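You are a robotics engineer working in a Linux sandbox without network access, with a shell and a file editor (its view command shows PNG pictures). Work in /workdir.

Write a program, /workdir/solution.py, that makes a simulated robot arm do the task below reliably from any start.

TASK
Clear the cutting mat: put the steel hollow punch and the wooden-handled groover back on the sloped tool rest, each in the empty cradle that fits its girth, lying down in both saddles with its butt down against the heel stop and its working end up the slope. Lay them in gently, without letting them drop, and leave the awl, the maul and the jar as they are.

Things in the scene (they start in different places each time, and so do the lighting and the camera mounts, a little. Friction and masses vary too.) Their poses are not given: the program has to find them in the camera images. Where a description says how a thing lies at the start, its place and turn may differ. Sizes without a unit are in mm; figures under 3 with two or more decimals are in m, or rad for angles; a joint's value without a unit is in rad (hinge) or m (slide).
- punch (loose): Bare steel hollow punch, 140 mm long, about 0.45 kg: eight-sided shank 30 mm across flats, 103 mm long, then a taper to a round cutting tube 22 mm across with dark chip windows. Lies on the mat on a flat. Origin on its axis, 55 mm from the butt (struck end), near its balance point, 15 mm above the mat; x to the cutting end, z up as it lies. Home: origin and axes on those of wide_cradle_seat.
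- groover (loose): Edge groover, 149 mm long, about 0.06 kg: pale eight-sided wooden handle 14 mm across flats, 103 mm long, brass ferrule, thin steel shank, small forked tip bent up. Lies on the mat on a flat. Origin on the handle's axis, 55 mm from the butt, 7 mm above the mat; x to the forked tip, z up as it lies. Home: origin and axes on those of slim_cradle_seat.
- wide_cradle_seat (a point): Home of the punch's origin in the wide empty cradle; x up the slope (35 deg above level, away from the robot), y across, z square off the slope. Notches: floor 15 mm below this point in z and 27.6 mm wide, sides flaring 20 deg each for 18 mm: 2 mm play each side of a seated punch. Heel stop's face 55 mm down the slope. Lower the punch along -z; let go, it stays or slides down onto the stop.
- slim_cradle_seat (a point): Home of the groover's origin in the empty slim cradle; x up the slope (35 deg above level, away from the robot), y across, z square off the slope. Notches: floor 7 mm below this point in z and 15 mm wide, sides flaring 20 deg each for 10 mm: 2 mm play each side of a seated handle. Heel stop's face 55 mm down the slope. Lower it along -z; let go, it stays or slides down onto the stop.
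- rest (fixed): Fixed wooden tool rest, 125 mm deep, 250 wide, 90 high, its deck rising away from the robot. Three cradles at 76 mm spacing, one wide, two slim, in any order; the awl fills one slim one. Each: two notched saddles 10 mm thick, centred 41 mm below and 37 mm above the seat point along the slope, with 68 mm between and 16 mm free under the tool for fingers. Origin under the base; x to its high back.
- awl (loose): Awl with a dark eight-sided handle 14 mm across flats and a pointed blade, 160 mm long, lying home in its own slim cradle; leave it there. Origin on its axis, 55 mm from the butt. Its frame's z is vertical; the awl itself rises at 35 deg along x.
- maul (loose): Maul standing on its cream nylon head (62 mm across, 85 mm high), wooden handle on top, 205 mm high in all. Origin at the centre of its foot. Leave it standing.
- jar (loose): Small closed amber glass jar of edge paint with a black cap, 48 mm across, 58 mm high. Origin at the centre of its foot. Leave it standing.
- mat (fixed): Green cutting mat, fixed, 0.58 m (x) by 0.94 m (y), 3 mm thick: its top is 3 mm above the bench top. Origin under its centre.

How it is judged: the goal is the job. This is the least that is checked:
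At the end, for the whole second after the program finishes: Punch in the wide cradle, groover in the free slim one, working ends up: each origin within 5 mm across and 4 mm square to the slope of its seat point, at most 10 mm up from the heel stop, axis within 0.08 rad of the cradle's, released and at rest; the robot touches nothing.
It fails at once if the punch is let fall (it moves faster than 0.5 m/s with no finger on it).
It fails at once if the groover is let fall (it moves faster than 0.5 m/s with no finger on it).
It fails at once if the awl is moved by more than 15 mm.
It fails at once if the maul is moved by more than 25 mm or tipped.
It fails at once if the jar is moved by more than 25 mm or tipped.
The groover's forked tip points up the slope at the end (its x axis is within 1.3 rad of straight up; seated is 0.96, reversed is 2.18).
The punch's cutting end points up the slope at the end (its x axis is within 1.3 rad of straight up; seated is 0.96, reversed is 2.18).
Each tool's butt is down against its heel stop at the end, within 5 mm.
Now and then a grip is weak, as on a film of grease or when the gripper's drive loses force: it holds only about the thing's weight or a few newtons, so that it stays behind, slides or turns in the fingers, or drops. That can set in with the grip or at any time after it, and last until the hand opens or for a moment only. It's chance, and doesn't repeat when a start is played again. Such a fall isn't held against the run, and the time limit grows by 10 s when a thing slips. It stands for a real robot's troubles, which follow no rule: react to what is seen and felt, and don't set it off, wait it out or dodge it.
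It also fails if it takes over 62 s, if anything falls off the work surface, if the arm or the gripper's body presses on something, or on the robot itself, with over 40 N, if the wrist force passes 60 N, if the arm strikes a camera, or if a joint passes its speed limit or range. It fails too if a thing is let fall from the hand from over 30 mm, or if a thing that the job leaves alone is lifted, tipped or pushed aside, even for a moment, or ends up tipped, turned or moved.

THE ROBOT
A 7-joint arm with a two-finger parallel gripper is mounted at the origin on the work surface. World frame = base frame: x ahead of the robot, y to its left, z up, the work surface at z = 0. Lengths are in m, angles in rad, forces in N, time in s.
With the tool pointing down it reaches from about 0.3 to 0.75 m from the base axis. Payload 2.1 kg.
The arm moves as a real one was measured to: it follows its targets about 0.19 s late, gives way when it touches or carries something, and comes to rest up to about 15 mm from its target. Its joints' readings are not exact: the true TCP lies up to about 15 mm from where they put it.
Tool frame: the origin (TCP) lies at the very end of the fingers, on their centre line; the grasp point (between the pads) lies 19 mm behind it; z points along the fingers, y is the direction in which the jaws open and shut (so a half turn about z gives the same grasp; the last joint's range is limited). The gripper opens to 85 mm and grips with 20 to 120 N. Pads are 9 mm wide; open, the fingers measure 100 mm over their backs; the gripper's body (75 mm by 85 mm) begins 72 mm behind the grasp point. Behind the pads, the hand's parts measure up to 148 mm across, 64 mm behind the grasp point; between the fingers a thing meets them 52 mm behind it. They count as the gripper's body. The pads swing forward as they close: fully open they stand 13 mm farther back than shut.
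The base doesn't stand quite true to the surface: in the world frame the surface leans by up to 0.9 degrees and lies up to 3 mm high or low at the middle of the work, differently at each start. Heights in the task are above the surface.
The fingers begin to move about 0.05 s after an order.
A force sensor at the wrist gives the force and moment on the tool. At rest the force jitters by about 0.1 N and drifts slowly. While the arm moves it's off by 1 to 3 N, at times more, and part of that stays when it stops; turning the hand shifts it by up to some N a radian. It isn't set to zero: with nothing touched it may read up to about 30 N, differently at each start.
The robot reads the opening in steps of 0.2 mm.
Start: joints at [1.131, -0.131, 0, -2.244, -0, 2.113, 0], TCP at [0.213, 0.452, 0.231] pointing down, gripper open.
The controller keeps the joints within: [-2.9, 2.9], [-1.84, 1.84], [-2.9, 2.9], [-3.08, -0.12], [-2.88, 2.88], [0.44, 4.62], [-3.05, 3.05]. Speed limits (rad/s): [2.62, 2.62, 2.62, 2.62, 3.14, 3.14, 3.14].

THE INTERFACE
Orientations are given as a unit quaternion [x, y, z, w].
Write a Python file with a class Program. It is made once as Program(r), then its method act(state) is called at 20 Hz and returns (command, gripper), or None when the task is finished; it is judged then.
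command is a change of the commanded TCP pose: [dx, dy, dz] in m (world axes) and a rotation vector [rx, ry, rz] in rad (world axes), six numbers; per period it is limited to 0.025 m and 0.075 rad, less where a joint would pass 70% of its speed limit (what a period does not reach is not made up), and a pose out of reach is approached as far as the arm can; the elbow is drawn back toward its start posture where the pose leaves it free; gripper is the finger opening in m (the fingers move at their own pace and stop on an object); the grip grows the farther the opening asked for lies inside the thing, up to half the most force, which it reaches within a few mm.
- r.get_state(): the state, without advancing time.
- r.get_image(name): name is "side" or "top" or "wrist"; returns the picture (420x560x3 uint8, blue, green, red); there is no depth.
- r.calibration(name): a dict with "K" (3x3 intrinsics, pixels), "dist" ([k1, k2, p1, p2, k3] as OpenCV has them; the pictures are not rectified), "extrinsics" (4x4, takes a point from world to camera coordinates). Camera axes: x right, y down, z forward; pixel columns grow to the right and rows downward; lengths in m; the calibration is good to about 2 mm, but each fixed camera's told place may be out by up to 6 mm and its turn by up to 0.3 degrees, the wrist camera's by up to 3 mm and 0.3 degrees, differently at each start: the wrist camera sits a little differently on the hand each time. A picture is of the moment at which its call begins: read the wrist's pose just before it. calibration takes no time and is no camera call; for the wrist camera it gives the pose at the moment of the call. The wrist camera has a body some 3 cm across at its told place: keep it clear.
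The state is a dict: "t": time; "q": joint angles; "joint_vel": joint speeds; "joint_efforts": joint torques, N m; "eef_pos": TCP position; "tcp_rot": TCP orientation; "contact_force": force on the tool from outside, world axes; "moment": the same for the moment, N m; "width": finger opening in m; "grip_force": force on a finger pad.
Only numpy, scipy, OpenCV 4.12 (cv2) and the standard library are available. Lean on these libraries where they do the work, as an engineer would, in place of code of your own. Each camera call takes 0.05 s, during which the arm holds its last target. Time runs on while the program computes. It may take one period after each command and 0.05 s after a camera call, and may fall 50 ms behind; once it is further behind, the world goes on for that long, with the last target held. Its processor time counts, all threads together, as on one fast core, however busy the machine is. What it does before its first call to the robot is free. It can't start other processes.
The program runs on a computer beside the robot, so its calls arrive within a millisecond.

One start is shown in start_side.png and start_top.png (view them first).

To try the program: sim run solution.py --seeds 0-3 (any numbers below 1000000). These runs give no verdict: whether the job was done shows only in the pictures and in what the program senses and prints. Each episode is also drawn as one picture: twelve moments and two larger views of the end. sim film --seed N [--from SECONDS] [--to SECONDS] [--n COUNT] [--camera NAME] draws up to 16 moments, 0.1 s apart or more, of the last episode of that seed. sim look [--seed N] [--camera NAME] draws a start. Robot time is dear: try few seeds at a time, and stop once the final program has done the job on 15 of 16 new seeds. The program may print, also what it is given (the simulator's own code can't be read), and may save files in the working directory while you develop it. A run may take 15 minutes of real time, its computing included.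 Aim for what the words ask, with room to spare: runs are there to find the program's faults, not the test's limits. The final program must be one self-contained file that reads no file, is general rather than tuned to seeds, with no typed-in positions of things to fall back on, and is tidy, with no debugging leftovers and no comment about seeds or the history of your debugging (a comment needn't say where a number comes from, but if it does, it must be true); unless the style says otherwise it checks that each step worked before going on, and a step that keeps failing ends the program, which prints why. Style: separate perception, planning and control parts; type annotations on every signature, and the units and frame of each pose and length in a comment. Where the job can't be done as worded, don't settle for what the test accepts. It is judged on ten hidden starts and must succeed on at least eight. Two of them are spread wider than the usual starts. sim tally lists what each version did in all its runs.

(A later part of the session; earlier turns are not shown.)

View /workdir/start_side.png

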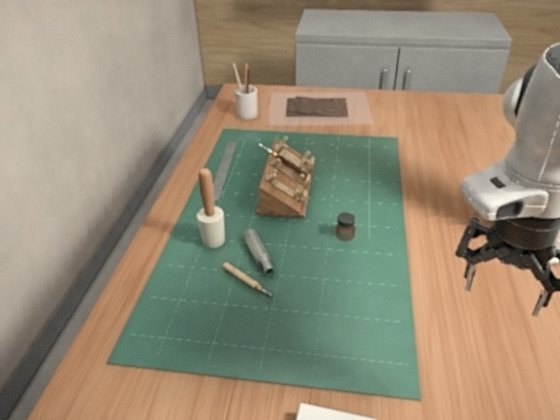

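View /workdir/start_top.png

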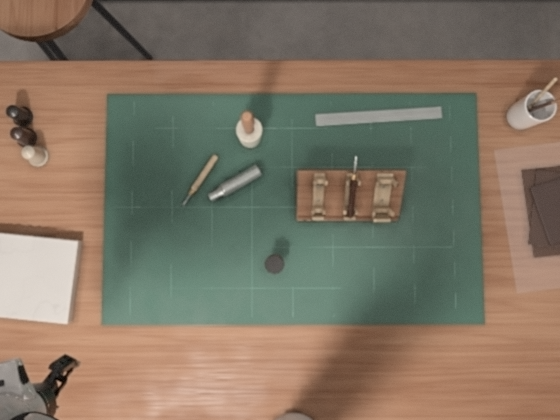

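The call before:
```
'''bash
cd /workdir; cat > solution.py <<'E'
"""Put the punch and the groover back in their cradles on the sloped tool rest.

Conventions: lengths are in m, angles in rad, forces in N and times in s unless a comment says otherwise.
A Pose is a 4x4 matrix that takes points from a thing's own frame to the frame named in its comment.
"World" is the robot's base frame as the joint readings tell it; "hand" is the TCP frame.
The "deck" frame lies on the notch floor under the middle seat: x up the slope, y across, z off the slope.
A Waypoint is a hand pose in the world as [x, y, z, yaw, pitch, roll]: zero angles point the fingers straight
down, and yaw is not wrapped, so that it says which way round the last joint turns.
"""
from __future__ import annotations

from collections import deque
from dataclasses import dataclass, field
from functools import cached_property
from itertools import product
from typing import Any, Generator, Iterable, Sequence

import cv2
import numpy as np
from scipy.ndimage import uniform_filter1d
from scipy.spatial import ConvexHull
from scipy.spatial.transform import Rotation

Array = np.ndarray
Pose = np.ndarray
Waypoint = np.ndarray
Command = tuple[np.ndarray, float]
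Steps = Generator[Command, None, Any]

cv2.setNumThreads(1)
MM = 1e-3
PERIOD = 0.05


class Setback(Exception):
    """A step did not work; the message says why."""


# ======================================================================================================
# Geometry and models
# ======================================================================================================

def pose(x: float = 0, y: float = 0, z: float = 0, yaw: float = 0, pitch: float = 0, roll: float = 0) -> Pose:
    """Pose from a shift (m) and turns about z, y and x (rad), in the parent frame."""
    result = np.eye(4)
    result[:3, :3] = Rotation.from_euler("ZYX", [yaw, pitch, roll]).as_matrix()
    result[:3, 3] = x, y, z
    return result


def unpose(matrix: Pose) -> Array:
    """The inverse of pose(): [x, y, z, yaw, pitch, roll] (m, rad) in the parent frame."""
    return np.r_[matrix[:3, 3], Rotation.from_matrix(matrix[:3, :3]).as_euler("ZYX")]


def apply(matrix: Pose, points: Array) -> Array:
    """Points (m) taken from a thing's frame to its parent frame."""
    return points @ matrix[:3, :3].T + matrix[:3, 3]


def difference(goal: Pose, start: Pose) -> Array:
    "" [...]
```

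View /workdir/m.png

```text
100 0.27 [ 0.6009 -0.1641 -0.2373] [0.7346 0.096 ] [0.3725 0.0088] [0.6029 0.2332 1.4971] [0.583  0.3576 0.4846] [0.19  0.302]
101 0.27 [ 0.6092 -0.1826  0.0414] [ 0.3161 -0.3308] [0.3535 0.0034] [ 0.5855  0.2941 -2.2509] [0.4231 0.0589 1.6825] [0.681 0.404]
102 0.27 [ 0.6417 -0.2362 -0.008 ] [0.7662 0.2331] [ 0.3776 -0.0086] [ 0.3971  0.2681 -0.8587] [ 0.563   0.2479 -0.8095] [0.371 0.204]
103 0.26 [ 0.5541 -0.1968  0.1622] [0.734  0.0772] [0.3877 0.0064] [0.5144 0.0627 2.7138] [ 0.5338  0.3465 -1.613 ] [0.22  0.336]
104 0.26 [ 0.6118 -0.1626 -0.1898] [ 0.3306 -0.303 ] [0.3908 0.0166] [0.5001 0.2847 1.2457] [0.4875 0.0742 0.0722] [0.612 0.409]
105 0.27 [ 0.5829 -0.1336  0.0077] [0.8074 0.3099] [0.4064 0.0164] [0.587  0.245  2.1741] [ 0.4591  0.2842 -1.6817] [0.23  0.349]
106 0.27 [ 0.612  -0.2068 -0.014 ] [0.7516 0.2084] [0.4357 0.0818] [0.5828 0.0456 0.6557] [ 0.5338  0.2511 -0.5937] [0.235 0.222]
107 0.27 [ 0.5842 -0.1749  0.093 ] [0.7394 0.1111] [ 0.3707 -0.0128] [ 0.5201  0.3515 -0.0306] [0.5531 0.0809 0.7168] [0.325 0.189]
108 0.27 [ 0.6027 -0.161  -0.0981] [0.7446 0.1466] [0.3457 0.0164] [0.5567 0.3373 0.895 ] [0.4167 0.2734 2.6511] [0.268 0.352]
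109 0.27 [ 0.5749 -0.1451 -0.113 ] [0.7768 0.119 ] [ 0.3466 -0.0214] [ 0.4923  0.1332 -0.0076] [0.5852 0.273  2.7057] [0.285 0.246]
110 0.27 [ 0.6115 -0.1841  0.0212] [ 0.797  -0.3216] [ 0.3733 -0.046 ] [ 0.6817  0.0937 -1.5555] [0.5329 0.3375 0.6777] [0.431 0.71 ]
111 0.27 [ 0.5419 -0.1981  0.085 ] [0.7418 0.0805] [ 0.3606 -0.0108] [ 0.6009  0.3556 -1.1942] [0.4868 0.2188 1.9188] [0.309 0.29 ]
112 0.27 [ 0.5352 -0.1441 -0.2489] [0.7593 0.1492] [ 0.3889 -0.0391] [ 0.6208  0.2457 -2.0195] [0.5854 0.3259 1.3514] [0.169 0.248]
113 0.27 [ 0.5339 -0.1998  0.0771] [0.7676 0.0614] [0.3502 0.0678] [0.4446 0.3992 0.1081] [ 0.516   0.1285 -1.3474] [0.467 0.26 ]
114 0.27 [ 0.5887 -0.2001  0.094 ] [0.7661 0.0709] [ 0.3857 -0.0081] [ 0.5792  0.1184 -2.7924] [ 0.5257  0.3076 -0.371 ] [0.193 0.337]
data/tops/top_115.png the rest, the maul and the jar are not all to be seen on the mat
116 0.27 [ 0.5377 -0.1593  0.2631] [0.7749 0.1607] [ 0.3799 -0.0134] [0.4574 0.0794 0.8819] [0.5311 0.2759 1.9156] [0.328 0.27 ]
117 0.27 [ 0.6059 -0.1968 -0.085 ] [ 0.8055 -0.2802] [0.387  0.0344] [0.4289 0.3757 1.7583] [ 0.5353  0.1247 -1.6998] [0.756 0.487]
118 0.27 [ 0.6109 -0.1351 -0.1398] [0.7968 0.1834] [ 0.4357 -0.0173] [ 0.6734  0.1856 -0.6366] [0.3713 0.2732 0.3575] [0.123 0.435]
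119 0.27 [ 0.6125 -0.1512 -0.1934] [0.7102 0.1387] [0.3372 0.063 ] [0.4789 0.3004 0.56  ] [0.4709 0.0769 0.3334] [0.282 0.247]
120 0.27 [ 0.6032 -0.207   0.0764] [0.7269 0.175 ] [ 0.3776 -0.0152] [0.5429 0.1669 2.3333] [ 0.5558  0.2969 -2.9838] [0.184 0.21 ]
121 0.27 [ 0.5815 -0.189   0.034 ] [0.751  0.1399] [ 0.3729 -0.0479] [0.6352 0.2397 2.8828] [ 0.533   0.1327 -2.2609] [0.153 0.218]
data/tops/top_122.png the rest, the maul and the jar are not all to be seen on the mat
123 0.27 [ 0.5878 -0.2078 -0.1776] [0.783 0.147] [ 0.357  -0.0376] [0.5914 0.062  1.1577] [0.4021 0.2374 0.06  ] [0.21  0.391]
124 0.27 [ 0.5949 -0.1501  0.1027] [ 0.453 -0.376] [0.3745 0.0589] [0.5577 0.0632 0.5335] [0.4333 0.2415 0.0759] [0.452 0.618]
data/tops/top_125.png the rest, the maul and the jar are not all to be seen on the mat
126 0.27 [ 0.5278 -0.137   0.2304] [0.7675 0.1331] [0.3993 0.028 ] [0.4425 0.3221 0.8966] [0.6609 0.1999 0.8648] [0.376 0.126]
127 0.27 [ 0.5326 -0.1958  0.1957] [ 0.7856 -0.0701] [ 0.3829 -0.0388] [0.5947 0.2808 2.6442] [ 0.5593  0.078  -0.7623] [0.399 0.27 ]
128 0.28 [ 0.5864 -0.1707 -0.0757] [0.8084 0.183 ] [ 0.4142 -0.0503] [0.5791 0.2095 0.6753] [0.6316 0.0937 1.0136] [0.231 0.198]
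129 0.28 [ 0.5628 -0.1925  0.1697] [0.7599 0.0981] [0.3728 0.0137] [ 0.5916  0.345  -1.399 ] [ 0.5068  0.2995 -1.9137] [0.299 0.323]
130 0.27 [ 0.5649 -0.203  -0.0474] [0.7183 0.1546] [ 0.3603 -0.0078] [ 0.4206  0.1305 -1.261 ] [0.4069 0.2632 0.706 ] [0.299 0.33 ]
131 0.27 [ 0.5861 -0.161  -0.1917] [0.7427 0.1497] [0.379  0.0144] [ 0.5085  0.3827 -1.0068] [0.4356 0.1424 0.8722] [0.33  0.307]
132 0.27 [ 0.5403 -0.1497  0.1905] [0.6107 0.4278] [ 0.3798 -0.0723] [ 0.4809  0.3952 -0.3368] [0.5478 0.0628 0.0374] [0.134 0.37 ]
133 0.27 [ 0.6139 -0.1709  0.0273] [0.7885 0.0869] [0.4159 0.0003] [ 0.5585  0.1207 -3.0221] [ 0.4054  0.2876 -1.6428] [0.232 0.432]
134 0.27 [ 0.6165 -0.1735  0.094 ] [ 0.5923 -0.3947] [0.4376 0.0013] [ 0.3837  0.2048 -0.1701] [ 0.5118  0.2867 -1.3764] [0.635 0.686]
135 0.27 [ 0.5748 -0.1916  0.2444] [0.8052 0.1914] [ 0.3595 -0.0773] [ 0.6421  0.2054 -2.6445] [0.6232 0.3446 2.9079] [0.164 0.238]
136 0.27 [ 0.5356 -0.2048 -0.0743] [0.8007 0.1457] [ 0.389  -0.0447] [ 0.6679  0.263  -1.3753] [ 0.5715  0.2286 -2.4406] [0.177 0.244]
137 0.27 [ 0.6026 -0.1902  0.0611] [0.7315 0.1442] [ 0.3628 -0.0589] [0.4694 0.2707 1.8855] [ 0.6063  0.0676 -1.0265] [0.291 0.147]
138 0.26 [ 0.5783 -0.152   0.2064] [0.7496 0.0661] [ 0.335  -0.0262] [0.5099 0.2399 0.9324] [0.674  0.105  0.8048] [0.296 0.085]
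139 0.26 [ 0.5616 -0.1617 -0.224 ] [0.7496 0.1524] [ 0.4425 -0.0255] [ 0.4598  0.2232 -3.0102] [ 0.582   0.3325 -1.5746] [0.298 0.246]
140 0.26 [ 0.5854 -0.1584 -0.1623] [0.7687 0.2153] [0.4006 0.004 ] [0.5497 0.2958 3.0017] [0.6348 0.067  2.7901] [0.233 0.2  ]
141 0.27 [ 0.5922 -0.1314 -0.1581] [0.79   0.1268] [ 0.4095 -0.0365] [0.5127 0.2363 2.5558] [ 0.6562  0.1303 -2.7895] [0.298 0.134]
142 0.27 [ 0.5317 -0.2059  0.2077] [0.76   0.1007] [ 0.3803 -0.0603] [0.6303 0.2979 0.4331] [ 0.6465  0.0844 -1.6407] [0.236 0.115]
143 0.28 [ 0.521  -0.2218 -0.071 ] [0.7416 0.1337] [ 0.3611 -0.0425] [0.4807 0.3521 1.7002] [0.641  0.091  2.1648] [0.34  0.109]
144 0.27 [ 0.5966 -0.2055 -0.2137] [0.7578 0.1674] [0.39   0.0073] [0.6067 0.1739 1.9094] [ 0.5389  0.3397 -0.2234] [0.151 0.279]
145 0.28 [ 0.5797 -0.1897 -0.145 ] [0.7752 0.149 ] [0.3643 0.0191] [0.5063 0.3455 0.8418] [0.6984 0.0212 2.8427] [0.333 0.149]
146 0.27 [ 0.5963 -0.1778 -0.0837] [0.7453 0.1266] [0.3545 0.0199] [ 0.497   0.1055 -1.3256] [0.5392 0.2264 0.059 ] [0.249 0.229]
147 0.28 [ 0.6204 -0.2381  0.2052] [ 0.7971 -0.3133] [0.3806 0.001 ] [ 0.6232  0.2582 -0.5962] [ 0.5246  0.234  -0.4924] [0.597 0.611]
148 0.27 [ 0.5852 -0.1653  0.096 ] [ 0.8057 -0.2798] [ 0.392  -0.0194] [0.5293 0.1037 1.1974] [0.562  0.2808 2.0888] [0.473 0.611]
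149 0.27 [ 0.6155 -0.2489  0.8929] [0.7191 0.0937] [0.3789 0.0312] [ 0.4886  0.3387 -1.9859] [0.5954 0.0345 1.1674] [0.336 0.137]
150 0.27 [ 0.5257 -0.1391 -0.0784] [0.7921 0.1769] [ 0.4006 -0.0114] [0.6228 0.2508 1.8326] [ 0.4368  0.227  -2.3748] [0.185 0.359]
151 0.28 [ 0.5691 -0.1835  0.0806] [0.5748 0.432 ] [0.3629 0.0747] [0.6522 0.1948 0.7631] [ 0.4142  0.2814 -1.0793] [0.25 0.22]
152 0.27 [ 0.5467 -0.1912  0.0123] [ 0.7884 -0.1121] [ 0.3904 -0.0627] [ 0.5552  0.3119 -2.5168] [ 0.6898  0.1854 -2.7027] [0.484 0.313]
153 0.27 [ 0.6104 -0.1663  0.1803] [0.7504 0.1394] [ 0.4261 -0.0272] [0.479  0.222  2.9017] [0.4568 0.1351 2.8982] [0.284 0.294]
154 0.28 [ 0.5682 -0.1512 -0.1605] [0.7216 0.1706] [0.4013 0.0432] [0.402  0.3993 0.2948] [0.5951 0.0786 1.9656] [0.393 0.157]
155 0.27 [ 0.5556 -0.1426  0.0545] [ 0.7893 -0.1162] [0.3815 0.0104] [0.583  0.3376 1.4002] [ 0.5195  0.2984 -1.3633] [0.499 0.495]
156 0.27 [ 0.5385 -0.2232 -0.0637] [0.7152 0.0902] [ 0.3373 -0.0199] [ 0.441   0.0705 -1.2414] [0.6575 0.2151 1.3764] [0.275 0.138]
157 0.28 [ 0.551  -0.1418 -0.1737] [0.7765 0.1634] [ 0.4296 -0.0442] [0.604  0.3808 2.6968] [ 0.4688  0.2    -1.884 ] [0.278 0.31 ]
158 0.28 [ 0.6175 -0.1467  0.0248] [0.4049 0.4282] [0.385  0.0062] [ 0.4214  0.1971 -0.1343] [ 0.5308  0.3264 -0.7492] [0.232 0.162]
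159 0.27 [ 0.5987 -0.1662 -0.1106] [0.7223 0.1189] [0.3925 0.0285] [ 0.6168  0.3094 -1.1118] [ 0.5113  0.0425 -0.1465] [0.218 0.224]
```

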